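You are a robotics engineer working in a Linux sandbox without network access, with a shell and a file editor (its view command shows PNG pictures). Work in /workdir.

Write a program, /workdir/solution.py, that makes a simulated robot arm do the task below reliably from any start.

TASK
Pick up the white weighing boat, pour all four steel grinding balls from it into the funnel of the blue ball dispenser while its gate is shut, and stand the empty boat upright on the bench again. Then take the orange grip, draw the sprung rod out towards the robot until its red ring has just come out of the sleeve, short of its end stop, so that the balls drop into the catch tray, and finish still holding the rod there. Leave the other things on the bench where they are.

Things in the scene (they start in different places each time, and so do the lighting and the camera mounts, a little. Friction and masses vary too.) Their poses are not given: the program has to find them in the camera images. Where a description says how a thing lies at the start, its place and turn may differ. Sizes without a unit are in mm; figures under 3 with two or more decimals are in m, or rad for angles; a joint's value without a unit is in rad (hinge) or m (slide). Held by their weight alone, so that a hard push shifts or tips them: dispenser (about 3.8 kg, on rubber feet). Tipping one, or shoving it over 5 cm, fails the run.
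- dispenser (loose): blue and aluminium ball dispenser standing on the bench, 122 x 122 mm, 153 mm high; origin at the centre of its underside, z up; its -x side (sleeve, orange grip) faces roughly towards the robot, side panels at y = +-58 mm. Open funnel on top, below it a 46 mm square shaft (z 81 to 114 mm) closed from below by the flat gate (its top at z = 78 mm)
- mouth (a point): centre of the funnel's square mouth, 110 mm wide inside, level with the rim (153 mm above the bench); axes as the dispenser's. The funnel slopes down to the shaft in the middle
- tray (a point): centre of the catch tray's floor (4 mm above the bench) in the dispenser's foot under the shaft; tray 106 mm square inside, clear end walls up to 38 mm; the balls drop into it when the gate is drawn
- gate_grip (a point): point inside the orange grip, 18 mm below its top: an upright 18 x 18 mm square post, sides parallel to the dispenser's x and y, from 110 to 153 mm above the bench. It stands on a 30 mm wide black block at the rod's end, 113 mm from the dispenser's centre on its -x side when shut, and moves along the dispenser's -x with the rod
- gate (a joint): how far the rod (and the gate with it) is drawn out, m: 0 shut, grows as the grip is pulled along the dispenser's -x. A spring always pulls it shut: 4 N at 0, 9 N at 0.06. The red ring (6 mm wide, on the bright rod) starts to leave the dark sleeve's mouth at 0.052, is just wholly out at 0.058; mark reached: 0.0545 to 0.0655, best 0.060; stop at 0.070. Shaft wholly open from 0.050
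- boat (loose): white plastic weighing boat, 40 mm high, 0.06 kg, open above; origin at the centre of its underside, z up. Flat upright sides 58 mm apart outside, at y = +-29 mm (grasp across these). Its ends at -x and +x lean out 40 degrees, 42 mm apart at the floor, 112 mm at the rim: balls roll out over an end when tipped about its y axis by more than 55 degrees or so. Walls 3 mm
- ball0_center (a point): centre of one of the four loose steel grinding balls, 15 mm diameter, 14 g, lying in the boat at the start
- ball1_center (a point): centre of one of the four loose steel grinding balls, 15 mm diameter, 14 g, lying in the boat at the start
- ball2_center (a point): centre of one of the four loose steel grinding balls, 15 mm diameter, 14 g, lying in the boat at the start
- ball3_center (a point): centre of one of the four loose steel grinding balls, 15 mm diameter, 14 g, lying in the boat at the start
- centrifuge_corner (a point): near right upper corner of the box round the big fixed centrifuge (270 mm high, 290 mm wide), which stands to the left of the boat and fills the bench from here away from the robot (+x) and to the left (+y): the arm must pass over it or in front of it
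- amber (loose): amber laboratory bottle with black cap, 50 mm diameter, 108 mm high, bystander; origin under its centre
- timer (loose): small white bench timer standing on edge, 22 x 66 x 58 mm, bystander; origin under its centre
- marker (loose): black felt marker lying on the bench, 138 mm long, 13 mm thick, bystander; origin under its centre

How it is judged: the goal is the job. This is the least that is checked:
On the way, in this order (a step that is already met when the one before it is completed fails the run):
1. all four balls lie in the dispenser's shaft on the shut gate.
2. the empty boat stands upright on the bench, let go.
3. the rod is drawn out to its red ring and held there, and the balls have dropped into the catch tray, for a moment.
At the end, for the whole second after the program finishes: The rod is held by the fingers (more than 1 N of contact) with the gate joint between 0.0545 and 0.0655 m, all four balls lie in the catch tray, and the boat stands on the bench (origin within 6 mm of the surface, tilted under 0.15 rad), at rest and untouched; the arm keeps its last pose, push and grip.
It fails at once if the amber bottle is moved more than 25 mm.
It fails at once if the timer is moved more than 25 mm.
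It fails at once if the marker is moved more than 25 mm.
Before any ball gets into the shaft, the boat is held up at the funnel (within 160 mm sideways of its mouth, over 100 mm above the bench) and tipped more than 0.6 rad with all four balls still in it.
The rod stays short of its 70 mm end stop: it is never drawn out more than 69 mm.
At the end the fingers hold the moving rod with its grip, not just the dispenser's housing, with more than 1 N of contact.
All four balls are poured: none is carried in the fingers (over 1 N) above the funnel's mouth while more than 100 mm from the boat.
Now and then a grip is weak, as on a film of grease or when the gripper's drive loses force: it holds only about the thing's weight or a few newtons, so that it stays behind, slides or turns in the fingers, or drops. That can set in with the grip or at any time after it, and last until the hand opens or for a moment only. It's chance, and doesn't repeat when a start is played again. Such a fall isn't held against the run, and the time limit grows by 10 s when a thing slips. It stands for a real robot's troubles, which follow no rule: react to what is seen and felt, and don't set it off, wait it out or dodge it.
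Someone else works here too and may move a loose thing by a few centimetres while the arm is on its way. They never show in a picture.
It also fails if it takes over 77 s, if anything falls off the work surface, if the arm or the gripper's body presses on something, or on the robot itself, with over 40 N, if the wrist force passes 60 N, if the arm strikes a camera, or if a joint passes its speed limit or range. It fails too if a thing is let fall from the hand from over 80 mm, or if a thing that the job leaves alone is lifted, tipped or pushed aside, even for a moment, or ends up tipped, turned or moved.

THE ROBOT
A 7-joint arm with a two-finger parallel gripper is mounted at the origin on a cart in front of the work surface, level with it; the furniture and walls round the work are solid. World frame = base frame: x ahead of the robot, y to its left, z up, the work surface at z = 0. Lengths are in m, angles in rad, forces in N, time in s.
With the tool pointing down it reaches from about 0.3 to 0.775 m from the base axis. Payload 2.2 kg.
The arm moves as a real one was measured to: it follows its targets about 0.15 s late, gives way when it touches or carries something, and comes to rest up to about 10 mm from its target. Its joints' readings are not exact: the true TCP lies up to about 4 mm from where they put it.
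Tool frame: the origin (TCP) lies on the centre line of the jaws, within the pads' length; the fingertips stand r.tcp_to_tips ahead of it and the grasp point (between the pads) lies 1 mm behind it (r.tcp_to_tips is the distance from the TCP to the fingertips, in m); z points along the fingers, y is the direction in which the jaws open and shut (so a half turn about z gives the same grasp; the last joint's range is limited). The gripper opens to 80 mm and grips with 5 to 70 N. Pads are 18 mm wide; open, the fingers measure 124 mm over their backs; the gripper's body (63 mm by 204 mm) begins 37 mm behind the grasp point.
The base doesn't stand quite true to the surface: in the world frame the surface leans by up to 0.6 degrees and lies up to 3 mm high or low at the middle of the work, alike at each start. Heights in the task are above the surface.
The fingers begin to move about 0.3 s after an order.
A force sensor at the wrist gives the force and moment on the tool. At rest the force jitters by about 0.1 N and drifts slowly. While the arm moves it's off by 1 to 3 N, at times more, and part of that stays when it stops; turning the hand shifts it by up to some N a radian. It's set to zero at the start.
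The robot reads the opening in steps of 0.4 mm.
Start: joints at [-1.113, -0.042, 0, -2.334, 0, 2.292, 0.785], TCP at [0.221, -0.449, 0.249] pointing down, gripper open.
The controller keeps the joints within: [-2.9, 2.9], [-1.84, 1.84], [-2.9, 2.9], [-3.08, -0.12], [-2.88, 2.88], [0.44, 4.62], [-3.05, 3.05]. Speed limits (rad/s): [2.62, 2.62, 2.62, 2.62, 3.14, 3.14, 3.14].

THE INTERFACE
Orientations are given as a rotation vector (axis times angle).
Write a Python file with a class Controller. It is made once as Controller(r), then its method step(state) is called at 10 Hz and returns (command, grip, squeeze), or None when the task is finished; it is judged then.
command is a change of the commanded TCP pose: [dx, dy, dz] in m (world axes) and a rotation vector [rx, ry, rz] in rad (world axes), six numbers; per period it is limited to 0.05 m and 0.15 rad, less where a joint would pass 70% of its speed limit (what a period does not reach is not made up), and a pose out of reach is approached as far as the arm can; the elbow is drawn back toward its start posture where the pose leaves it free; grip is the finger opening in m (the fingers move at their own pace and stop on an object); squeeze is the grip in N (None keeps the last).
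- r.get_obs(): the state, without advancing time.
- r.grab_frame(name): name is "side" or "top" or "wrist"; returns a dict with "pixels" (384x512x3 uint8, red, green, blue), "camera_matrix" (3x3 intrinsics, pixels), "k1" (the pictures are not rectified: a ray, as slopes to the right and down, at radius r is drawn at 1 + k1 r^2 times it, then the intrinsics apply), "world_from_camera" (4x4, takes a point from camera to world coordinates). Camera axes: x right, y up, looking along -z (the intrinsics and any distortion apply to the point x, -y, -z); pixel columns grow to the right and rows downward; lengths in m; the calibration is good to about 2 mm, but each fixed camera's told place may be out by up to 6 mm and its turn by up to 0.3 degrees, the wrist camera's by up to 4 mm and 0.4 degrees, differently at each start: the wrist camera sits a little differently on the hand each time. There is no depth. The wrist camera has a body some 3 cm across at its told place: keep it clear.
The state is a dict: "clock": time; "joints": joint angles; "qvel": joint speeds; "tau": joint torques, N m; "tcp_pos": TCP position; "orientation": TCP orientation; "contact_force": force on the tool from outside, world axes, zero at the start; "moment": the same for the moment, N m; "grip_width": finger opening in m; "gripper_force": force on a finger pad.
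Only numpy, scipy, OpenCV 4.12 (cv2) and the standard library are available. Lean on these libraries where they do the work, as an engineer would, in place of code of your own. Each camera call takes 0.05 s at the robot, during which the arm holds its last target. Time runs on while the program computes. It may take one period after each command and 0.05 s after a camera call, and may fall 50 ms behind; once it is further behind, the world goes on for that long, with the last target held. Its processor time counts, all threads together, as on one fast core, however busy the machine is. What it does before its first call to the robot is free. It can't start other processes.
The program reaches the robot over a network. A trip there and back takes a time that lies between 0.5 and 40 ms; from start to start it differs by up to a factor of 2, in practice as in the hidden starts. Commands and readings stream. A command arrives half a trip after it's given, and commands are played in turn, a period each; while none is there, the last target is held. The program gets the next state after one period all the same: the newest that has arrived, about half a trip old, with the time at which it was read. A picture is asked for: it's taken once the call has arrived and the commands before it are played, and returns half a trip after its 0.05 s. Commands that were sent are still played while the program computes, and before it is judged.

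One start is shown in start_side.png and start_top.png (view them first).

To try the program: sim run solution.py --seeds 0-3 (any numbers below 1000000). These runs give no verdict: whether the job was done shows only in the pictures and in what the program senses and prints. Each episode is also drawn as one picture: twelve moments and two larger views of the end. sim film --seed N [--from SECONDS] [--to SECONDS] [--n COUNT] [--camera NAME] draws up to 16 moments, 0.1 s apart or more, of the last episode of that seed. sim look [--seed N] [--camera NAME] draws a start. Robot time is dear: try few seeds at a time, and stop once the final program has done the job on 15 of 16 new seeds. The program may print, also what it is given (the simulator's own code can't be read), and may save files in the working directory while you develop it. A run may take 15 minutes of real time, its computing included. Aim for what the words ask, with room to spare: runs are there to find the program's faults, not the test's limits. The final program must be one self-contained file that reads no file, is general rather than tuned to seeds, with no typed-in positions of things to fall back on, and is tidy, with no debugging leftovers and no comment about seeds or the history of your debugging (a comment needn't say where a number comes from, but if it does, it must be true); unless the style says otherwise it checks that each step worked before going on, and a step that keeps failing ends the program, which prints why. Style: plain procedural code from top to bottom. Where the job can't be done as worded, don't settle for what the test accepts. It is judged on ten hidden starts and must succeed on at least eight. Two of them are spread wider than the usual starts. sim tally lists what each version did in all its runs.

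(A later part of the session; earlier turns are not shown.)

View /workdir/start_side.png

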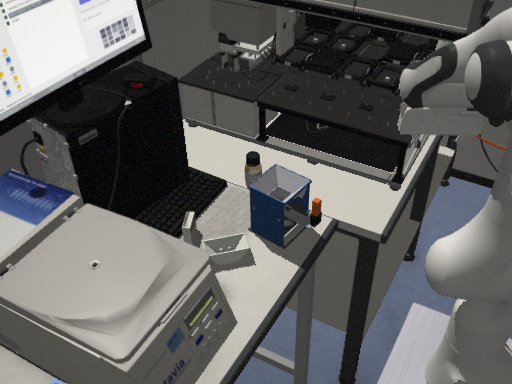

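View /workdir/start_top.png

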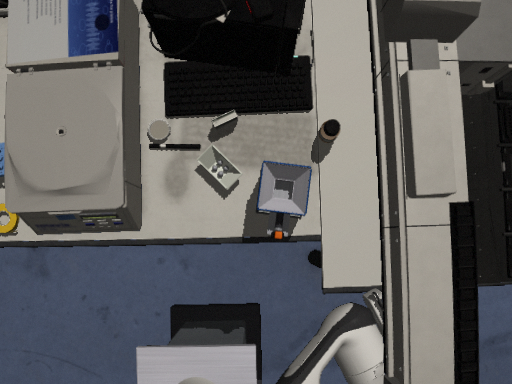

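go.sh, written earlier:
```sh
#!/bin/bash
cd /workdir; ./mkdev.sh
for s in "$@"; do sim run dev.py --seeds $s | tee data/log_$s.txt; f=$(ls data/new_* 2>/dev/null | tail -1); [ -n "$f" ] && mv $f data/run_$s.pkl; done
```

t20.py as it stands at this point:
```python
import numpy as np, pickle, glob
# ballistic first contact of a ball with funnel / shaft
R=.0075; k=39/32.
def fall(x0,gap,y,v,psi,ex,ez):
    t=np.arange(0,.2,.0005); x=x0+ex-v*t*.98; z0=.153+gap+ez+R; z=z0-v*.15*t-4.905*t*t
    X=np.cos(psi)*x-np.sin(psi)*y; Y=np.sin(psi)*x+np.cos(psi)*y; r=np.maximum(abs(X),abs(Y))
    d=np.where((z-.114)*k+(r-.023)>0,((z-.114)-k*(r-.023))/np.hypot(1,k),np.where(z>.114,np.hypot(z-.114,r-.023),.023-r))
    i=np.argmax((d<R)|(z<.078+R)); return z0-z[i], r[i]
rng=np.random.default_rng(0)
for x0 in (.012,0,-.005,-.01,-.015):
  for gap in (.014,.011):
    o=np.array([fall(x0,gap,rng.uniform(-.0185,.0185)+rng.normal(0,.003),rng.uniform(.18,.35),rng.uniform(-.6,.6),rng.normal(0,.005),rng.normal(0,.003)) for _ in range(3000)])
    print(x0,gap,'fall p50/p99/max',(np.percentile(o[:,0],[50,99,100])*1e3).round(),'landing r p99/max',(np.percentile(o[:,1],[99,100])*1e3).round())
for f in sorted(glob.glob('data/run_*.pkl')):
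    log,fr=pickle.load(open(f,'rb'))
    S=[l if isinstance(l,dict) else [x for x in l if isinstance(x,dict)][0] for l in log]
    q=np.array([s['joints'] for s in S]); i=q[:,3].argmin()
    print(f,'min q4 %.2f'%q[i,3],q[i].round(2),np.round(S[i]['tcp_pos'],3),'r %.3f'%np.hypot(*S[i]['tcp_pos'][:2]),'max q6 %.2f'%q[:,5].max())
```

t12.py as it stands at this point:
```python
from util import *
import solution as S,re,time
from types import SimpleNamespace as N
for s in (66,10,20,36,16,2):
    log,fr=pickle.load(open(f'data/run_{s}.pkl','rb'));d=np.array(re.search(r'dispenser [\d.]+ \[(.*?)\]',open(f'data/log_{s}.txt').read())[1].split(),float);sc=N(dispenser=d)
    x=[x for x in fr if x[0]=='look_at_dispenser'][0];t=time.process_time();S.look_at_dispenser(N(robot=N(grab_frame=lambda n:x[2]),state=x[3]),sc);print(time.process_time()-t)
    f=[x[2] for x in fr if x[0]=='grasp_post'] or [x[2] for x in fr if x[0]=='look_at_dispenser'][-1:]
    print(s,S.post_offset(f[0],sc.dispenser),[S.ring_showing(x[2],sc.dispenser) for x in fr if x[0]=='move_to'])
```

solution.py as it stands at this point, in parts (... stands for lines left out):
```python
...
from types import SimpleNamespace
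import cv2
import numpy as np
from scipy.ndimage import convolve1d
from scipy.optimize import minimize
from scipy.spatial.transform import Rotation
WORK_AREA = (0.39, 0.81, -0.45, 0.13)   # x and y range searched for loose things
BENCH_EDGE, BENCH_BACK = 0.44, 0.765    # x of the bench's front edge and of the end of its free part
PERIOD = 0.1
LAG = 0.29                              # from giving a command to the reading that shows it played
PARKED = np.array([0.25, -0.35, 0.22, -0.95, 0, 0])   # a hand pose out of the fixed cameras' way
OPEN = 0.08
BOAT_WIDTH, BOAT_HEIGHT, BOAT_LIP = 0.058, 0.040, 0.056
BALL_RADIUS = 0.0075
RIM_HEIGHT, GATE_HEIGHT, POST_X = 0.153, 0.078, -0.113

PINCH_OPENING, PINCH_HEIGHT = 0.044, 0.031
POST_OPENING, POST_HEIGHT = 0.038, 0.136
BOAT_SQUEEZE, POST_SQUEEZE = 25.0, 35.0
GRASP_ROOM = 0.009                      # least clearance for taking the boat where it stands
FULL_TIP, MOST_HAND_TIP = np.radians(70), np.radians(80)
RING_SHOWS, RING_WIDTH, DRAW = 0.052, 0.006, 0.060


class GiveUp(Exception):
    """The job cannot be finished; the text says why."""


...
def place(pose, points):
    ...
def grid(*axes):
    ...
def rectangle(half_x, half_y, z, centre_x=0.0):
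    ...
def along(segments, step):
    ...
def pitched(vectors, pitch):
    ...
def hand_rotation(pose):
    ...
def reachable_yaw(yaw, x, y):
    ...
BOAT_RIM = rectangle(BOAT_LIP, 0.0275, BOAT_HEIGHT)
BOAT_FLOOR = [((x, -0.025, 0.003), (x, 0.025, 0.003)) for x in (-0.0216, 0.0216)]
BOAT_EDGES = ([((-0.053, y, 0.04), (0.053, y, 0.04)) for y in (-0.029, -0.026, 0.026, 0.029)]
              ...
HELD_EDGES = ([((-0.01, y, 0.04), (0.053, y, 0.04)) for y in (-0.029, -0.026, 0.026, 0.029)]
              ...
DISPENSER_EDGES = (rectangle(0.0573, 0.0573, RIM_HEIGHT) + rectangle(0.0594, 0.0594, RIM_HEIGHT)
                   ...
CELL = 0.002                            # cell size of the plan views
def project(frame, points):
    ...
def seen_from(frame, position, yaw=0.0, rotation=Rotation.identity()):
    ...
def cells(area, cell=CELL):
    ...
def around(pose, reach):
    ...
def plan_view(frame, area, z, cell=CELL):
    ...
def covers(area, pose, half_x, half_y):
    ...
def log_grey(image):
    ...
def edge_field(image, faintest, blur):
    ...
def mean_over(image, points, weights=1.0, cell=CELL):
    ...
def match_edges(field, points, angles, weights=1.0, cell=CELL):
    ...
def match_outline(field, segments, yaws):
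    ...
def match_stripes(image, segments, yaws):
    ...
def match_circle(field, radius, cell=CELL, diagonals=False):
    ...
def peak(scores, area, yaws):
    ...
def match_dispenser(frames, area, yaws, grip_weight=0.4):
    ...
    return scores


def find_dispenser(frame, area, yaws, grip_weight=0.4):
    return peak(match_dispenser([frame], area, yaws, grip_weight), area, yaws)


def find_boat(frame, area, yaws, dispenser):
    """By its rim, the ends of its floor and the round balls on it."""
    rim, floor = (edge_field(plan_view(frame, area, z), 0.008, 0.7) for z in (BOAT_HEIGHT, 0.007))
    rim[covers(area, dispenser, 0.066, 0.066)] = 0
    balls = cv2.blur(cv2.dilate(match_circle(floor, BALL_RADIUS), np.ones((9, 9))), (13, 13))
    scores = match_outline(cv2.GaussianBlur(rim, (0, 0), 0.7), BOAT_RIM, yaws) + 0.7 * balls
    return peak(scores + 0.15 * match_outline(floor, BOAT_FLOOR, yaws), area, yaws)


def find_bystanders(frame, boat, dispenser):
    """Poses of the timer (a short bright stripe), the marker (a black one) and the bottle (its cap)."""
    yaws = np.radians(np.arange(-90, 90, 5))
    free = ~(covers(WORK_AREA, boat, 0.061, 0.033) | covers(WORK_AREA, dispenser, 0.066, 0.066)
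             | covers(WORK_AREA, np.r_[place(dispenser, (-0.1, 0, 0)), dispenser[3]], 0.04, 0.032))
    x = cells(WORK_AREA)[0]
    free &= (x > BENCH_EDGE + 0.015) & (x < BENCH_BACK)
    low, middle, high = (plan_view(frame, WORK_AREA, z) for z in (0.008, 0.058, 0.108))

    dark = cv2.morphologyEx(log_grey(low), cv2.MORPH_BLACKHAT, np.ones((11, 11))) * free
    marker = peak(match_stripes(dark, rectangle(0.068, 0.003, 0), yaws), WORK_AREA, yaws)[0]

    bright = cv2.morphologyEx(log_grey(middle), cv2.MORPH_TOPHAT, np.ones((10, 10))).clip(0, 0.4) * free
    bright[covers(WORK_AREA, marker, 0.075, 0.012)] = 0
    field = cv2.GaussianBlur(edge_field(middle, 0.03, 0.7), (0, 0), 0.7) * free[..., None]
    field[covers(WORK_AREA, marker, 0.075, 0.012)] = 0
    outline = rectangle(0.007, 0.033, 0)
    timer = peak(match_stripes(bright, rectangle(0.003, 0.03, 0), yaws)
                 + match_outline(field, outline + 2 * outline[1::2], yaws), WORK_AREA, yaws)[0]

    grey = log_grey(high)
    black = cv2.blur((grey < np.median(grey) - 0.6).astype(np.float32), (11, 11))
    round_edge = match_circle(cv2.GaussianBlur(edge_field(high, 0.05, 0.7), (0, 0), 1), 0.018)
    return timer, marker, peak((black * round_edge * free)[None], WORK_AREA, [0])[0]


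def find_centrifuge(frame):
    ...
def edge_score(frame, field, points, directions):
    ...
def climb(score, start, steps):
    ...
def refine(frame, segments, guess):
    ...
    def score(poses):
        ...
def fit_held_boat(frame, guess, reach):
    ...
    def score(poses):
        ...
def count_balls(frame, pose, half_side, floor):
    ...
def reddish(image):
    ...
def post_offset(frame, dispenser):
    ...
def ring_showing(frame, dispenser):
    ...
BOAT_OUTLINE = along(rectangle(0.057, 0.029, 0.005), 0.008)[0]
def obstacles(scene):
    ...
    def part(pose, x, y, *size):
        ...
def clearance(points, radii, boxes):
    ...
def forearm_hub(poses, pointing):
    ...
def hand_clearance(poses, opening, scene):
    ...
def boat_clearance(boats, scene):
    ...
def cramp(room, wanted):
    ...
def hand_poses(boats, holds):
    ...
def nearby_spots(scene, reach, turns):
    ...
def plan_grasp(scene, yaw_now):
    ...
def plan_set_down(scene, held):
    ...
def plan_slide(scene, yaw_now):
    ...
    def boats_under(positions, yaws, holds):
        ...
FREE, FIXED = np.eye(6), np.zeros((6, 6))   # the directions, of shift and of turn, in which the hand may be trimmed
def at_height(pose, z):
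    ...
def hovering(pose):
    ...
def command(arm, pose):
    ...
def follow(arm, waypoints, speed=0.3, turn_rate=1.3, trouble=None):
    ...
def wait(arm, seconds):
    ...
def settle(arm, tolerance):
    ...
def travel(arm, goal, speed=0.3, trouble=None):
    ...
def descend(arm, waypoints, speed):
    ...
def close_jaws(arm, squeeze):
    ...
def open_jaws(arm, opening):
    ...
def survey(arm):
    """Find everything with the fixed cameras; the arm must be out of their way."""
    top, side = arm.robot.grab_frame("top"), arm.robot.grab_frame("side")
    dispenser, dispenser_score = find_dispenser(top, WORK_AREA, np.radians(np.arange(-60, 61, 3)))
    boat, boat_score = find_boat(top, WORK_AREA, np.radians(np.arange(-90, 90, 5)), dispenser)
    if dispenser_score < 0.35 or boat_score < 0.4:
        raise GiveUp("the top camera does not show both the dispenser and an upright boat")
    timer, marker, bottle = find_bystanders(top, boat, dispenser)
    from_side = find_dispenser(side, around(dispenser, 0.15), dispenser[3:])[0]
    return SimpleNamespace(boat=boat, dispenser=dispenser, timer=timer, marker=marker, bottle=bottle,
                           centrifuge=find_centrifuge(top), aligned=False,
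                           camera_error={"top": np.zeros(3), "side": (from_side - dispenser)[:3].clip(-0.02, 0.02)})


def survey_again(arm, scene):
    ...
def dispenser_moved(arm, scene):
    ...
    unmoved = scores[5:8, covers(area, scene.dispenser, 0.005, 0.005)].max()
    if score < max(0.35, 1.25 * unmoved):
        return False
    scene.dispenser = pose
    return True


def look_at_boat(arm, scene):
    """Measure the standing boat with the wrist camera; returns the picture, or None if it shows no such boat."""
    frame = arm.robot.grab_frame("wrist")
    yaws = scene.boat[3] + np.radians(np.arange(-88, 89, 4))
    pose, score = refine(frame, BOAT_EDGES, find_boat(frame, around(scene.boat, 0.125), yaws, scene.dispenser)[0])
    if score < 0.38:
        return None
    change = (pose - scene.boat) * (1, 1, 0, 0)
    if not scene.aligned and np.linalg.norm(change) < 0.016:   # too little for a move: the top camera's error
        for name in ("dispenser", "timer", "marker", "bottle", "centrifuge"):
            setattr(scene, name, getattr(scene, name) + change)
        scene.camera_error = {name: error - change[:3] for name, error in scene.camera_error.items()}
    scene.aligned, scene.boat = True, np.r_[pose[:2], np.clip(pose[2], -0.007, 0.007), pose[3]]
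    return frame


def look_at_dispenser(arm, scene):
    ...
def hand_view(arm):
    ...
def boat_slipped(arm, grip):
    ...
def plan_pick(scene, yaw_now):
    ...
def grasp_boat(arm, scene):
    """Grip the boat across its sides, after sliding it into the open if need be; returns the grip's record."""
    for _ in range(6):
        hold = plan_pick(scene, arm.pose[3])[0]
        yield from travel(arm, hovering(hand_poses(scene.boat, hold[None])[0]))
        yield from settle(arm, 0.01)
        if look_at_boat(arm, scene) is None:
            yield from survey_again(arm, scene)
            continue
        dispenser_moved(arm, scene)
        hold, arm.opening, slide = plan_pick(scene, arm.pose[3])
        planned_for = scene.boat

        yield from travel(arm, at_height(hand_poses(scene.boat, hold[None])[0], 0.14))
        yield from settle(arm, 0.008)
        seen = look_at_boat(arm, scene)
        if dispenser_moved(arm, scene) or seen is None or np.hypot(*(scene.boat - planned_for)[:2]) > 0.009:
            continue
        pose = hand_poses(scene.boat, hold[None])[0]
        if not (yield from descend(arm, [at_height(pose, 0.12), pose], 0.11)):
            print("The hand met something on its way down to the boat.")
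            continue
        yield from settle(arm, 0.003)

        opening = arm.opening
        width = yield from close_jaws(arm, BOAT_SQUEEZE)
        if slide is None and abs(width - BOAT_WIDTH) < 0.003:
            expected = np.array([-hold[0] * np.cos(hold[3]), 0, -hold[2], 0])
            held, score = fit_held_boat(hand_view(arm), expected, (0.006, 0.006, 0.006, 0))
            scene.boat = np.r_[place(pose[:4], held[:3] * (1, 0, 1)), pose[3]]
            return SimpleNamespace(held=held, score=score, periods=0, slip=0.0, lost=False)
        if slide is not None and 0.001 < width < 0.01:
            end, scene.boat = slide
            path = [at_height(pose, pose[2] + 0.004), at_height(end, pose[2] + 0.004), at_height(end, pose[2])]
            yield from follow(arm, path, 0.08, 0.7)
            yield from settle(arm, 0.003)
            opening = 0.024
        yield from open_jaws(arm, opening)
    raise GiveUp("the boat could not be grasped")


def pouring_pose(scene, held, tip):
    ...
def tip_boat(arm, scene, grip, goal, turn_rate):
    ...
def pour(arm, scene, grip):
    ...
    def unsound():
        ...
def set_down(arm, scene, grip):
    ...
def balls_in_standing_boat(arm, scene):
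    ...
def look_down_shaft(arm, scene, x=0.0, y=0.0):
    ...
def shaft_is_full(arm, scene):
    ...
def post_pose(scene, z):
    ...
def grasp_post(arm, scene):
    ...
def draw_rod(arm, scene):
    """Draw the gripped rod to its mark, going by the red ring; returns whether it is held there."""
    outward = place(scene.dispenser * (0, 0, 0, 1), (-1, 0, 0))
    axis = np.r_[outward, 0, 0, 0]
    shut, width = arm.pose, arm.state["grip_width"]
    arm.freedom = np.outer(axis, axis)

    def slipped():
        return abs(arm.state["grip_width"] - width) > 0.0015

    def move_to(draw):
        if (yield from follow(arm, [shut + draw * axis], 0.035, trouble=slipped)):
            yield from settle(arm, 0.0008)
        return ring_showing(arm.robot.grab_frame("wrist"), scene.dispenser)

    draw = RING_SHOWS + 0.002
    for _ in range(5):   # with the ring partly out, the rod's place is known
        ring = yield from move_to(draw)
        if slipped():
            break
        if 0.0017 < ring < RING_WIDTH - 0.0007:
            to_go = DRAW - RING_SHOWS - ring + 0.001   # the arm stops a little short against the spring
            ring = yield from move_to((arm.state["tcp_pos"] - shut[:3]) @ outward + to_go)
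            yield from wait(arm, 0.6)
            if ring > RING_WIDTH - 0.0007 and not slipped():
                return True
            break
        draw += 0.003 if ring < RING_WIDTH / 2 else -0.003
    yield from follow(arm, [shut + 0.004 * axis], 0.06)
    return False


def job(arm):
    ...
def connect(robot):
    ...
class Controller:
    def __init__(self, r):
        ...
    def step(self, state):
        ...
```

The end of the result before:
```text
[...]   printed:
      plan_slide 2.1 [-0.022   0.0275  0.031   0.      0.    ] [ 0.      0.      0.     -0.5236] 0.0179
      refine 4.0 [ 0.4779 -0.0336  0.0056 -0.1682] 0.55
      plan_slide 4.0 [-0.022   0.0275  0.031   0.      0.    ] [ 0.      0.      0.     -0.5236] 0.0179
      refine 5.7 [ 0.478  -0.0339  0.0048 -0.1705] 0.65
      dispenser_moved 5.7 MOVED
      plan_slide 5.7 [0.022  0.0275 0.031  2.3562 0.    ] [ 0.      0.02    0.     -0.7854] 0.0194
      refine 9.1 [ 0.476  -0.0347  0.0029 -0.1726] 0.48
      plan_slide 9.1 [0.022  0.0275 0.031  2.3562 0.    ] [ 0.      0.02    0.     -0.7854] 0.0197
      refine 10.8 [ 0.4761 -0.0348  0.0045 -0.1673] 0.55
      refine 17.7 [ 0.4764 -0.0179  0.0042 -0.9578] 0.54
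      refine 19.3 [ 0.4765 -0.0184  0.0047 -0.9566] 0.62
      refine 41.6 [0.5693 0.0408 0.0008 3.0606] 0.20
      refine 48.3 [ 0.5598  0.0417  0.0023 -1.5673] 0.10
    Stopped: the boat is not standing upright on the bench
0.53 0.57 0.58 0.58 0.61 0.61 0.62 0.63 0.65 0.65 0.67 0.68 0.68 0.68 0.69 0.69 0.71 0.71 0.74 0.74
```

```bash
cd /workdir && cat > t22.py <<'E'
import pickle,numpy as np,glob
np.set_printoptions(precision=4,suppress=True,linewidth=170)
log,fr=pickle.load(open('data/run_312.pkl','rb'))
for st,pose,trim,op in log[-90::2]:
    print('%.1f'%st['clock'],np.array(st['tcp_pos']),(np.array(st['tcp_pos'])-pose[:3])*1e3,'F',np.round(st['contact_force'],1),'M',np.round(st['moment'],2),'q4 %.2f'%st['joints'][3],'w %.4f'%st['grip_width'])
for f in sorted(glob.glob('data/run_1??.pkl')):
    log,fr=pickle.load(open(f,'rb'))
    S=[l[0] for l in log]
    k=[i for i,s in enumerate(S) if 0.03<s['grip_width']<0.041 and s['tcp_pos'][2]<0.15 and s['tcp_pos'][2]>0.12 and i>len(S)-200]
    t=[s['clock'] for n,c,_,s in fr if n=='move_to']
    if not k or not t: continue
    e=min(S,key=lambda s:abs(s['clock']-t[-1]-.5)); i=[j for j in k if S[j]['clock']<t[0]][-4]
    print(f,'dF',np.round(np.array(e['contact_force'])-S[i]['contact_force'],1),'dM',np.round(np.array(e['moment'])-S[i]['moment'],2),'dz %.4f'%(e['tcp_pos'][2]-S[i]['tcp_pos'][2]),'F0',np.round(S[i]['contact_force'],1))
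E
python t22.py; sim film --seed 312 --from 36 --to 41.5 --n 12 --camera wrist
```

```text
30.1 [ 0.3772 -0.1618  0.2146] [10.7147 10.1364  6.8139] F [-0.8 -0.7 -0.5] M [-0.24  0.19 -0.04] q4 -2.66 w 0.0382
30.3 [ 0.3716 -0.1659  0.2091] [12.1667  9.5997  3.8978] F [ 0.7 -2.6  0.5] M [-0.22  0.09 -0.04] q4 -2.64 w 0.0382
30.5 [ 0.3663 -0.1704  0.2051] [10.1574  6.7776  1.0582] F [-0.6 -0.7 -0. ] M [-0.16  0.04 -0.03] q4 -2.63 w 0.0382
30.7 [ 0.363  -0.1762  0.2045] [7.0995 1.1101 0.5528] F [ 0.6 -2.1  0.4] M [-0.16  0.01 -0.03] q4 -2.63 w 0.0382
30.9 [ 0.3618 -0.1773  0.2044] [5.8934 0.0266 0.3939] F [ 1.1 -1.7  0.1] M [-0.12 -0.02 -0.05] q4 -2.63 w 0.0382
31.1 [ 0.3595 -0.1769  0.2029] [ 3.6073  0.4817 -1.0425] F [ 0.7 -1.2  0. ] M [-0.11 -0.03 -0.06] q4 -2.64 w 0.0382
31.3 [ 0.3568 -0.1775  0.202 ] [-0.179  -1.1217  0.8813] F [ 1.1 -1.3 -0.4] M [-0.1  -0.01 -0.05] q4 -2.65 w 0.0382
31.5 [ 0.3567 -0.1776  0.2019] [-2.1289 -2.7978  9.0128] F [ 0.8 -1.5  0.1] M [-0.11 -0.02 -0.06] q4 -2.66 w 0.0382
31.7 [ 0.3572 -0.1762  0.1989] [-2.6049 -2.3059 17.6959] F [ 1.3 -0.9  0.3] M [-0.09  0.01 -0.06] q4 -2.67 w 0.0382
31.9 [ 0.3565 -0.1745  0.1907] [-3.3    -0.5173 21.4997] F [ 0.5 -0.5  0.3] M [-0.06  0.04 -0.05] q4 -2.69 w 0.0382
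32.1 [ 0.3567 -0.1742  0.1783] [-3.1121 -0.3152 21.1068] F [ 0.2 -0.4 -0.6] M [-0.07  0.05 -0.06] q4 -2.71 w 0.0382
32.3 [ 0.3582 -0.1743  0.1664] [-1.5877 -0.3792 19.9337] F [ 1.1 -1.1 -0.7] M [-0.07  0.05 -0.05] q4 -2.71 w 0.0382
32.5 [ 0.3595 -0.1743  0.1549] [-0.2889 -0.3414 14.1475] F [ 1.2 -1.2  0.3] M [-0.06  0.05 -0.05] q4 -2.72 w 0.0382
32.7 [ 0.3602 -0.1745  0.1467] [ 0.3451 -0.5786  6.7432] F [-0.  -0.9 -0.2] M [-0.06  0.05 -0.05] q4 -2.72 w 0.0382
32.9 [ 0.3605 -0.1747  0.1444] [ 0.6548 -0.7611  4.4672] F [ 1.  -1.5  0.1] M [-0.07  0.06 -0.06] q4 -2.72 w 0.0382
33.1 [ 0.3606 -0.1747  0.1445] [ 0.8139 -0.7649  4.5701] F [ 0.8 -1.6 -0.1] M [-0.07  0.06 -0.05] q4 -2.72 w 0.0382
33.3 [ 0.3606 -0.1745  0.1434] [ 0.7846 -0.5821  3.4826] F [ 0.5 -1.7  0.1] M [-0.07  0.06 -0.05] q4 -2.72 w 0.0382
33.5 [ 0.3604 -0.1744  0.1411] [ 0.5437 -0.4432  1.1676] F [ 0.4 -1.4  0.2] M [-0.07  0.05 -0.05] q4 -2.72 w 0.0382
33.7 [ 0.3604 -0.1744  0.1399] [ 0.5717 -0.4939 -0.0131] F [ 0.6 -1.3  0.4] M [-0.07  0.06 -0.05] q4 -2.72 w 0.0382
33.9 [ 0.3604 -0.1745  0.1399] [ 0.5988 -0.5343 -0.0319] F [ 1.  -1.5  0.5] M [-0.07  0.05 -0.05] q4 -2.72 w 0.0325
34.1 [ 0.3594 -0.1747  0.1397] [-0.4095 -0.723  -0.238 ] F [-1.4 -1.9  5.7] M [-0.13  0.8   0.  ] q4 -2.72 w 0.0178
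34.3 [ 0.3594 -0.1747  0.1397] [ 1.4793 -0.7243 -0.2191] F [-0.9 -1.3  3.5] M [-0.02  0.5  -0.04] q4 -2.72 w 0.0178
34.5 [ 0.3594 -0.1747  0.1397] [ 6.5642 -0.7043 -0.222 ] F [ 0.5 -1.   2.8] M [ 0.07  0.24 -0.06] q4 -2.72 w 0.0178
34.7 [ 0.3592 -0.1747  0.1396] [13.3327 -0.6789 -0.396 ] F [2.5 0.6 6.6] M [ 0.44 -0.16 -0.08] q4 -2.72 w 0.0178
34.9 [ 0.3575 -0.1747  0.1394] [18.6274 -0.6279 -0.5641] F [5.9 0.5 6.5] M [ 0.51 -0.66 -0.11] q4 -2.73 w 0.0178
35.1 [ 0.3505 -0.1747  0.1393] [18.626  -0.5973 -0.6364] F [6.2 0.4 6.1] M [ 0.39 -0.75 -0.09] q4 -2.75 w 0.0178
35.3 [ 0.3429 -0.1747  0.1391] [18.0584 -0.5522 -0.8238] F [6.2 0.2 5.1] M [ 0.28 -0.87 -0.07] q4 -2.77 w 0.0178
35.5 [ 0.3359 -0.1747  0.1389] [18.0792 -0.5252 -1.0699] F [ 7.3 -0.5  4.6] M [ 0.21 -1.03 -0.06] q4 -2.79 w 0.0178
35.7 [ 0.329  -0.1747  0.1386] [17.859  -0.4881 -1.3369] F [ 7.4 -0.4  3.9] M [ 0.13 -1.17 -0.05] q4 -2.81 w 0.0178
35.9 [ 0.3222 -0.1748  0.1384] [15.2593 -0.4944 -1.5626] F [ 8.  -0.7  3.3] M [ 0.15 -1.36 -0.07] q4 -2.83 w 0.0178
36.1 [ 0.3168 -0.1748  0.1384] [10.9849 -0.498  -1.5698] F [ 8.2 -1.8  2.5] M [-0.02 -1.36 -0.06] q4 -2.84 w 0.0178
36.3 [ 0.3142 -0.1748  0.1383] [ 8.3798 -0.4852 -1.6346] F [ 8.3 -1.2  2.2] M [-0.05 -1.38 -0.07] q4 -2.85 w 0.0178
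36.5 [ 0.3131 -0.1748  0.1383] [ 7.2416 -0.491  -1.6302] F [ 8.5 -1.4  2.4] M [ 0.01 -1.44 -0.08] q4 -2.85 w 0.0178
36.7 [ 0.3109 -0.1748  0.1383] [ 5.0598 -0.4996 -1.6992] F [ 8.9 -1.5  2.5] M [ 0.01 -1.49 -0.09] q4 -2.86 w 0.0178
36.9 [ 0.3085 -0.1748  0.1382] [ 2.6382 -0.5067 -1.731 ] F [ 8.8 -1.1  2.2] M [-0.   -1.52 -0.08] q4 -2.87 w 0.0178
37.1 [ 0.3066 -0.1748  0.1382] [ 1.2613 -0.5042 -1.76  ] F [ 8.9 -0.9  1.9] M [-0.02 -1.54 -0.09] q4 -2.87 w 0.0178
37.4 [ 0.3057 -0.1748  0.1382] [ 1.7564 -0.4942 -1.7691] F [ 9.3 -1.3  1.9] M [ 0.01 -1.57 -0.1 ] q4 -2.87 w 0.0178
37.6 [ 0.3048 -0.1748  0.1382] [ 1.9201 -0.4918 -1.8084] F [ 9.6 -1.4  1.3] M [ 0.03 -1.62 -0.11] q4 -2.88 w 0.0178
37.8 [ 0.3034 -0.1748  0.1381] [ 1.0676 -0.5062 -1.8172] F [ 9.3 -1.6  1.5] M [ 0.02 -1.62 -0.11] q4 -2.88 w 0.0178
38.1 [ 0.3027 -0.1748  0.1382] [ 3.0884 -0.5032 -1.809 ] F [ 9.5 -1.5  2.1] M [ 0.05 -1.65 -0.12] q4 -2.88 w 0.0178
38.3 [ 0.3011 -0.1748  0.1381] [ 4.1125 -0.4902 -1.9072] F [ 9.4 -0.9  1.8] M [ 0.08 -1.73 -0.11] q4 -2.89 w 0.0178
38.5 [ 0.2982 -0.1748  0.138 ] [ 1.6685 -0.4884 -1.9463] F [10.2 -1.1  0.6] M [ 0.04 -1.75 -0.11] q4 -2.89 w 0.0178
38.7 [ 0.2966 -0.1748  0.138 ] [ 0.0456 -0.4783 -1.9216] F [ 9.9 -1.6  0.9] M [-0.02 -1.71 -0.12] q4 -2.90 w 0.0178
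38.9 [ 0.2966 -0.1748  0.1381] [ 0.0648 -0.4732 -1.9056] F [ 9.7 -1.5  0.8] M [-0.   -1.73 -0.13] q4 -2.90 w 0.0178
39.1 [ 0.2966 -0.1748  0.1381] [ 0.071  -0.4957 -1.8918] F [ 9.6 -1.4  0.8] M [ 0.04 -1.73 -0.14] q4 -2.90 w 0.0178
data/run_100.pkl dF [ 8.8 -2.8  1.7] dM [-0.47 -1.59  0.03] dz -0.0020 F0 [ 0.3  1.7 -0.1]
data/run_101.pkl dF [8.5 4.9 3.8] dM [ 1.12 -1.81 -0.1 ] dz -0.0009 F0 [ 0.5 -2.3  0.1]
data/run_102.pkl dF [9.8 0.  2.5] dM [-0.06 -1.7  -0.04] dz -0.0012 F0 [-0.3 -0.5 -0.4]
data/run_103.pkl dF [8.7 4.5 3.2] dM [ 0.97 -1.82  0.  ] dz -0.0009 F0 [-1.1  0.7 -0.2]
data/run_104.pkl dF [ 8.5 -2.8  1.6] dM [-0.46 -1.55 -0.05] dz -0.0017 F0 [-0.4  0.9 -0.1]
data/run_105.pkl dF [ 9.2 -0.3  1.6] dM [ 0.01 -1.64  0.22] dz -0.0020 F0 [-1.1 -1.8 -0.1]
data/run_110.pkl dF [ 9.1 -1.9  1.9] dM [-0.24 -1.61 -0.05] dz -0.0022 F0 [-1.5  2.9 -0.3]
data/run_111.pkl dF [ 9.2 -0.3  2.5] dM [ 0.09 -1.68 -0.08] dz -0.0017 F0 [-1.4  0.5 -0.2]
data/run_112.pkl dF [ 8.3 -3.2  1.1] dM [-0.58 -1.51 -0.05] dz -0.0017 F0 [-0.1  0.   0.1]
data/run_113.pkl dF [ 9.1 -0.9  2.5] dM [-0.05 -1.69  0.13] dz -0.0014 F0 [-1.2 -1.  -0.6]
data/run_114.pkl dF [9.1 1.7 3.5] dM [ 0.41 -1.78 -0.1 ] dz -0.0014 F0 [-1.7  0.5 -0.4]
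data/run_115.pkl dF [ 9.2 -0.5  2.4] dM [ 0.05 -1.71 -0.02] dz -0.0015 F0 [1.2 0.3 0.1]
data/run_116.pkl dF [8.7 2.2 2.9] dM [ 0.4  -1.71  0.02] dz -0.0012 F0 [-2.   0.5 -0.1]
picture: /workdir/pics/part_23_312.png
```

```bash
cd /workdir && cat > t23.py <<'E'
import pickle,numpy as np,glob,cv2
from solution import *
np.set_printoptions(precision=4,suppress=True,linewidth=170)
def parts(frame,area,yaws):
    rim, floor = (edge_field(plan_view(frame, area, z), 0.008, 0.7) for z in (BOAT_HEIGHT, 0.007))
    balls = cv2.blur(cv2.dilate(match_circle(floor, BALL_RADIUS), np.ones((9, 9))), (13, 13))
    return match_outline(cv2.GaussianBlur(rim, (0, 0), 0.7), BOAT_RIM, yaws)+0.15 * match_outline(floor, BOAT_FLOOR, yaws),balls
for f in sorted(glob.glob('data/run_*.pkl')):
    log,fr=pickle.load(open(f,'rb'))
    if not isinstance(log[0],tuple) or len(log[0])<4: continue
    last=None
    for i,(n,c,frame,s) in enumerate(fr):
        if n=='look_at_boat' and (fr[i-1][0]=='hand_view' or last is not None and fr[i-1][0]=='survey'):
            pose=min(log,key=lambda l:abs(l[0]['clock']-s['clock']))[1]
            exp=np.r_[pose[:2],0,pose[3]] if last is None or fr[i-1][0]=='hand_view' else last
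            last=exp
            area=around(exp,.125); yaws=exp[3]+np.radians(np.arange(-88,89,4))
            a,b=parts(frame,area,yaws); out=[]
            for sc in (a+.7*b,a,np.where(covers(area,exp,.016,.016),a+.7*b,-1)):
                g,gs=peak(sc,area,yaws); p,s2=refine(frame,BOAT_EDGES,g); out.append('%4.0fmm %.2f/%.2f'%(1e3*np.hypot(*(p-exp)[:2]),gs,s2))
            print(f,'%.1f'%s['clock'],*out,sep=' | ')
E
python t23.py
```

```text
data/run_10.pkl | 35.7 |    3mm 0.51/0.65 |    3mm 0.39/0.65 |    3mm 0.51/0.65
data/run_100.pkl | 37.2 |    1mm 0.55/0.63 |    1mm 0.44/0.63 |    1mm 0.55/0.63
data/run_101.pkl | 33.5 |    1mm 0.54/0.72 |    1mm 0.46/0.72 |    1mm 0.54/0.72
data/run_102.pkl | 35.4 |    4mm 0.63/0.69 |    4mm 0.51/0.69 |    4mm 0.63/0.69
data/run_103.pkl | 28.2 |    3mm 0.59/0.68 |    3mm 0.43/0.68 |    3mm 0.59/0.68
data/run_104.pkl | 31.0 |    7mm 0.63/0.69 |    7mm 0.43/0.69 |    7mm 0.63/0.69
data/run_104.pkl | 56.5 |    8mm 0.56/0.72 |    8mm 0.45/0.72 |    8mm 0.56/0.72
data/run_105.pkl | 26.9 |    1mm 0.64/0.71 |    1mm 0.51/0.71 |    1mm 0.64/0.71
data/run_110.pkl | 26.1 |    1mm 0.64/0.74 |    1mm 0.53/0.74 |    1mm 0.64/0.74
data/run_111.pkl | 24.9 |    7mm 0.55/0.69 |    7mm 0.49/0.69 |    7mm 0.55/0.69
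data/run_112.pkl | 37.7 |    2mm 0.53/0.67 |    2mm 0.44/0.67 |    2mm 0.53/0.67
data/run_113.pkl | 35.6 |    1mm 0.51/0.68 |    1mm 0.43/0.68 |    1mm 0.51/0.68
data/run_114.pkl | 12.1 |    1mm 0.70/0.63 |    1mm 0.39/0.63 |    1mm 0.70/0.63
data/run_114.pkl | 35.3 |    0mm 0.56/0.70 |    0mm 0.42/0.70 |    0mm 0.56/0.70
data/run_115.pkl | 25.6 |    1mm 0.57/0.69 |    1mm 0.47/0.69 |    1mm 0.57/0.69
data/run_116.pkl | 27.9 |   10mm 0.64/0.75 |   10mm 0.53/0.75 |   10mm 0.64/0.75
data/run_16.pkl | 48.9 |    3mm 0.55/0.67 |    3mm 0.41/0.67 |    3mm 0.55/0.67
data/run_2.pkl | 26.9 |   10mm 0.53/0.64 |   10mm 0.44/0.64 |   10mm 0.53/0.64
data/run_20.pkl | 40.8 |    0mm 0.54/0.68 |    0mm 0.43/0.68 |    0mm 0.54/0.68
data/run_312.pkl | 26.8 |    3mm 0.46/0.66 |    3mm 0.39/0.66 |    3mm 0.46/0.66
data/run_314.pkl | 41.7 |  110mm 0.40/0.20 |    1mm 0.34/0.60 |    1mm 0.40/0.60
data/run_314.pkl | 48.4 |  103mm 0.46/0.10 |   81mm 0.34/0.13 |    1mm 0.42/0.52
data/run_36.pkl | 37.0 |    5mm 0.54/0.72 |    5mm 0.44/0.72 |    5mm 0.54/0.72
data/run_66.pkl | 37.6 |    3mm 0.48/0.70 |    3mm 0.40/0.70 |    3mm 0.48/0.70
data/run_inj.pkl | 20.8 |    0mm 0.63/0.66 |    0mm 0.39/0.66 |    0mm 0.63/0.66
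data/run_inj.pkl | 30.4 |   11mm 0.61/0.64 |   11mm 0.37/0.64 |   11mm 0.61/0.64
data/run_inj.pkl | 53.7 |    4mm 0.51/0.67 |    4mm 0.39/0.67 |    4mm 0.51/0.67
```

```bash
cd /workdir && python - <<'E'
s=open('solution.py').read()
def rep(a,b):
    global s
    assert s.count(a)==1,a
    s=s.replace(a,b)
rep('''def find_boat(frame, area, yaws, dispenser):
    """By its rim, the ends of its floor and the round balls on it."""
''','''def match_boat(frame, area, yaws, dispenser):
    """Scores for its rim, the ends of its floor and the round balls on it."""
''')
rep("    return peak(scores + 0.15 * match_outline(floor, BOAT_FLOOR, yaws), area, yaws)\n","    return scores + 0.15 * match_outline(floor, BOAT_FLOOR, yaws)\n")
rep('''    boat, boat_score = find_boat(top, WORK_AREA, np.radians(np.arange(-90, 90, 5)), dispenser)
''','''    yaws = np.radians(np.arange(-90, 90, 5))
    boat, boat_score = peak(match_boat(top, WORK_AREA, yaws, dispenser), WORK_AREA, yaws)
''')
rep('''    yaws = scene.boat[3] + np.radians(np.arange(-88, 89, 4))
    pose, score = refine(frame, BOAT_EDGES, find_boat(frame, around(scene.boat, 0.125), yaws, scene.dispenser)[0])
    if score < 0.38:
        return None
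''','''    area, yaws = around(scene.boat, 0.125), scene.boat[3] + np.radians(np.arange(-88, 89, 4))
    scores = match_boat(frame, area, yaws, scene.dispenser)
    for reach in (0.125, 0.016):   # shadows and stains can outscore a faint boat: then search only close by
        guess = peak(np.where(covers(area, scene.boat, reach, reach), scores, -1), area, yaws)[0]
        pose, score = refine(frame, BOAT_EDGES, guess)
        if score >= 0.38:
            break
    else:
        return None
''')
rep('''    """Draw the gripped rod to its mark, going by the red ring; returns whether it is held there."""
''','''    """Draw the gripped rod to its mark, going by the red ring; returns whether it is held there.

    The hand's target rises as it goes, so that it bears up on the grip and the pull does not tip the dispenser.
    """
''')
rep('''    axis = np.r_[outward, 0, 0, 0]
''','''    axis, rise = np.r_[outward, 0, 0, 0], np.array([0, 0, DRAW_RISE / DRAW, 0, 0, 0])
''')
rep('''    def move_to(draw):
        if (yield from follow(arm, [shut + draw * axis], 0.035, trouble=slipped)):
            yield from settle(arm, 0.0008)
''','''    def move_to(draw, hold=0.0):
        if (yield from follow(arm, [shut + draw * (axis + rise)], 0.035, trouble=slipped)):
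            yield from settle(arm, 0.0008)
            yield from wait(arm, hold)
''')
rep('''@ outward + to_go)
            yield from wait(arm, 0.6)
''','''@ outward + to_go, hold=0.8)
''')
rep("RING_SHOWS, RING_WIDTH, DRAW = 0.052, 0.006, 0.060","RING_SHOWS, RING_WIDTH, DRAW, DRAW_RISE = 0.052, 0.006, 0.060, 0.008")
open('solution.py','w').write(s)
E
cp data/run_312.pkl data/old_312.pkl; cp data/run_314.pkl data/old_314.pkl
./go.sh 312 314 | grep -v "drawn\|1 run\|plan_"
cat > t24.py <<'E'
import pickle,numpy as np,sys
np.set_printoptions(precision=4,suppress=True,linewidth=170)
for s in sys.argv[1:]:
  log,fr=pickle.load(open(f'data/run_{s}.pkl','rb'))
  for st,pose,trim,op in log[-66::4]:
    print('%.1f'%st['clock'],np.array(st['tcp_pos']),((np.array(st['tcp_pos'])-pose[:3])*1e3).round(1),'F',np.round(st['contact_force'],1),'M',np.round(st['moment'],2),'q4 %.2f'%st['joints'][3],'w %.4f'%st['grip_width'])
  print()
E
python t24.py 312 314
```

```text
seed 312: ran (63.93 s, 2.57 s of it while the program computed)
  peaks (forces smoothed over 0.04 s; joint_speed as a share of its limit): {'wrist_N': 14.21, 'joint_speed': 0.61}; upsets: ['dispenser was moved 31 mm at 6.7 s']
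  printed:
      refine 4.0 [0.4829 0.0084 0.0038 0.3118] 0.58
      refine 5.6 [0.4827 0.0082 0.0032 0.31  ] 0.67
      dispenser_moved 12.0 MOVED
      dispenser_moved 14.6 MOVED
      refine 26.7 [0.4826 0.0052 0.0034 0.2992] 0.63
      count_balls 26.7 0
      refine 28.6 [ 0.4719 -0.1766  0.0038  0.0072] 0.61
      count_balls 28.6 4
      post_offset 31.2 [0.0037 0.0034]
      ring_showing 37.0 0.0
      ring_showing 37.7 0.0
      ring_showing 38.4 0.0
      ring_showing 39.0 0.0
      ring_showing 39.7 0.0
    The rod was not brought to its mark; letting go of it.
      post_offset 43.3 [-0.0242  0.0002]
      refine 45.3 [ 0.4485 -0.1744  0.004   0.0296] 0.72
      count_balls 45.3 0
    The rod was not brought to its mark; letting go of it.
      post_offset 48.2 [0.0035 0.0035]
      ring_showing 54.1 0.0
      ring_showing 54.7 0.0
      ring_showing 55.4 0.0
      ring_showing 56.0 0.0
      ring_showing 56.7 0.0
    The rod was not brought to its mark; letting go of it.
      post_offset 60.4 None
      refine 62.3 [ 0.4129 -0.2516 -0.0004 -0.2118] 0.04
    The rod was not brought to its mark; letting go of it.
seed 314: ran (59.32 s, 3.88 s of it while the program computed)
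  peaks (forces smoothed over 0.04 s; joint_speed as a share of its limit): {'wrist_N': 14.0, 'joint_speed': 0.58}; upsets: ['dispenser was moved 18 mm at 5.4 s']
  printed:
      refine 4.0 [ 0.4779 -0.0336  0.0056 -0.169 ] 0.56
      refine 5.6 [ 0.478  -0.0339  0.0048 -0.1699] 0.65
      dispenser_moved 5.6 MOVED
      refine 9.1 [ 0.476  -0.0348  0.0025 -0.1694] 0.48
      refine 10.8 [ 0.4761 -0.0349  0.0045 -0.1673] 0.54
      refine 17.6 [ 0.4763 -0.0178  0.0045 -0.9554] 0.54
      refine 19.3 [ 0.4764 -0.0185  0.0045 -0.9553] 0.61
      refine 41.6 [0.5513 0.0417 0.004  3.1154] 0.17
      refine 41.6 [ 0.4752 -0.0185  0.004   2.1882] 0.60
      count_balls 41.6 0
      refine 44.8 [ 0.5229 -0.1782  0.0056 -0.0858] 0.70
      count_balls 44.8 4
      post_offset 47.2 [-0.0011  0.001 ]
      ring_showing 53.1 0.0054
      ring_showing 55.2 0.005
      ring_showing 58.0 0.0066
    Done: the rod is held at its mark.
55.8 [ 0.2749 -0.1719  0.1383] [  1.3   4.2 -10. ] F [ 6.7 -1.7 -7.7] M [-0.49 -1.33 -0.07] q4 -2.96 w 0.0178
56.2 [ 0.2724 -0.1717  0.1383] [  0.5   4.5 -10.2] F [ 6.2 -1.7 -8.9] M [-0.54 -1.27 -0.08] q4 -2.97 w 0.0178
56.6 [ 0.2706 -0.1717  0.1382] [  0.5   4.6 -10.6] F [ 6.4 -1.6 -8.7] M [-0.54 -1.31 -0.06] q4 -2.97 w 0.0178
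57.1 [ 0.2694 -0.1715  0.1382] [-12.5   4.4  -8.9] F [ 5.9 -1.5 -9.4] M [-0.53 -1.26 -0.04] q4 -2.98 w 0.0178
57.5 [ 0.2769 -0.1722  0.1391] [-28.8   3.   -4.6] F [  3.8  -2.7 -13.6] M [-0.59 -0.55 -0.26] q4 -2.96 w 0.0178
57.9 [ 0.2943 -0.1741  0.1393] [-33.    0.5  -1.3] F [-8.2 -1.8  0.5] M [-0.14  2.15 -0.03] q4 -2.91 w 0.0178
58.3 [ 0.3138 -0.1749  0.1395] [-18.3  -0.5  -0.5] F [-6.9 -1.2  4.4] M [0.17 2.11 0.02] q4 -2.86 w 0.0178
58.7 [ 0.3181 -0.175   0.1402] [-13.9  -0.6   0.2] F [ 0.4 -1.6 -0.9] M [-0.06  0.22 -0.04] q4 -2.85 w 0.0234
59.1 [ 0.3234 -0.1745  0.1399] [ -8.6  -0.1 -23.1] F [-1.3 -0.3  1.6] M [ 0.18  0.47 -0.06] q4 -2.84 w 0.0382
59.5 [ 0.3269 -0.175   0.1667] [ -8.5  -0.7 -36.6] F [-1.1 -1.2 -2.2] M [ 0.12  0.52 -0.04] q4 -2.81 w 0.0382
59.9 [ 0.3339 -0.1733  0.1996] [-2.1  1.  -4.3] F [ 0.6 -1.7  0.8] M [-0.01  0.07 -0.05] q4 -2.78 w 0.0382
60.3 [ 0.3338 -0.1732  0.2013] [-2.2  1.1 -2.6] F [ 0.7 -0.9 -0.2] M [-0.02  0.06 -0.05] q4 -2.77 w 0.0382
60.7 [ 0.3369 -0.1747  0.2067] [ -3.5  -1.2 -19.2] F [ 0.1 -2.3 -1.1] M [-0.01  0.07 -0.04] q4 -2.75 w 0.0382
61.1 [ 0.3482 -0.1718  0.2292] [-10.4  -1.9  -2.1] F [ 0.1 -1.   0.9] M [-0.08  0.08 -0.03] q4 -2.70 w 0.0382
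61.5 [ 0.361  -0.1642  0.2357] [-17.4   1.8   5.7] F [ 0.5 -1.3 -0.4] M [-0.14  0.18 -0.05] q4 -2.69 w 0.0382
61.9 [ 0.3858 -0.1649  0.2308] [-8.8 -2.   1.7] F [-0.4 -1.8  0.4] M [-0.14  0.31 -0.06] q4 -2.70 w 0.0382
62.3 [ 0.3977 -0.163   0.2274] [ 1.  -0.5 -1.6] F [-1.6 -0.7  0. ] M [ 0.01  0.41 -0.05] q4 -2.74 w 0.0382

51.3 [ 0.3911 -0.1668  0.1412] [16.  -2.2 -4.6] F [8.6 1.1 1.4] M [-0.1  -0.97  0.01] q4 -2.65 w 0.0178
51.7 [ 0.3767 -0.1655  0.1413] [15.4 -2.1 -6.4] F [ 9.5 -0.2 -1.1] M [-0.3  -1.23  0.01] q4 -2.70 w 0.0178
52.1 [ 0.3629 -0.1642  0.1413] [10.1 -1.5 -7.4] F [10.5 -0.6 -3.9] M [-0.49 -1.44  0.01] q4 -2.74 w 0.0178
52.5 [ 0.3573 -0.1636  0.1414] [ 4.8 -1.  -7.4] F [10.4 -0.9 -4.7] M [-0.49 -1.47 -0.  ] q4 -2.75 w 0.0178
52.9 [ 0.3546 -0.1634  0.1414] [ 2.2 -0.8 -7.4] F [10.6 -0.6 -4.6] M [-0.45 -1.54  0.  ] q4 -2.76 w 0.0178
53.4 [ 0.3524 -0.1632  0.1414] [-1.8 -0.4 -7.2] F [10.5 -1.1 -5.2] M [-0.48 -1.47 -0.01] q4 -2.77 w 0.0178
53.8 [ 0.3526 -0.1632  0.1414] [-2.8 -0.3 -7. ] F [ 9.8 -1.7 -5.6] M [-0.58 -1.32 -0.03] q4 -2.77 w 0.0178
54.2 [ 0.3527 -0.1632  0.1415] [-2.7 -0.3 -6.9] F [10.1 -1.8 -6.4] M [-0.66 -1.27 -0.06] q4 -2.77 w 0.0178
54.6 [ 0.3529 -0.1632  0.1415] [-2.6 -0.3 -6.9] F [ 9.5 -2.7 -7.6] M [-0.76 -1.23 -0.07] q4 -2.77 w 0.0178
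55.0 [ 0.3531 -0.1631  0.1417] [-2.4 -0.3 -6.8] F [ 9.8 -2.9 -9.7] M [-0.85 -1.18 -0.09] q4 -2.77 w 0.0178
55.5 [ 0.3537 -0.163   0.1417] [ 1.4 -0.4 -7.1] F [ 10.   -2.6 -10.2] M [-0.73 -1.17 -0.24] q4 -2.77 w 0.0178
55.9 [ 0.3536 -0.163   0.1417] [ 4.4 -0.7 -7.6] F [ 10.8  -1.6 -10.3] M [-0.53 -1.36 -0.23] q4 -2.77 w 0.0178
56.2 [ 0.3535 -0.163   0.1416] [ 4.2 -0.7 -7.7] F [10.7 -1.  -8.5] M [-0.42 -1.41 -0.21] q4 -2.77 w 0.0178
56.6 [ 0.3531 -0.1631  0.1414] [ 3.8 -0.7 -7.8] F [10.6 -0.2 -4.9] M [-0.23 -1.49 -0.18] q4 -2.77 w 0.0178
57.0 [ 0.3507 -0.1628  0.1414] [ 1.4 -0.4 -7.8] F [11.3 -0.4 -5.6] M [-0.33 -1.57 -0.06] q4 -2.77 w 0.0178
57.5 [ 0.3493 -0.1627  0.1414] [ 0.  -0.3 -7.8] F [10.9 -0.5 -5.3] M [-0.36 -1.61 -0.06] q4 -2.78 w 0.0178
57.9 [ 0.3493 -0.1627  0.1414] [ 0.  -0.3 -7.8] F [10.8 -0.6 -5.7] M [-0.36 -1.62 -0.06] q4 -2.78 w 0.0178
```

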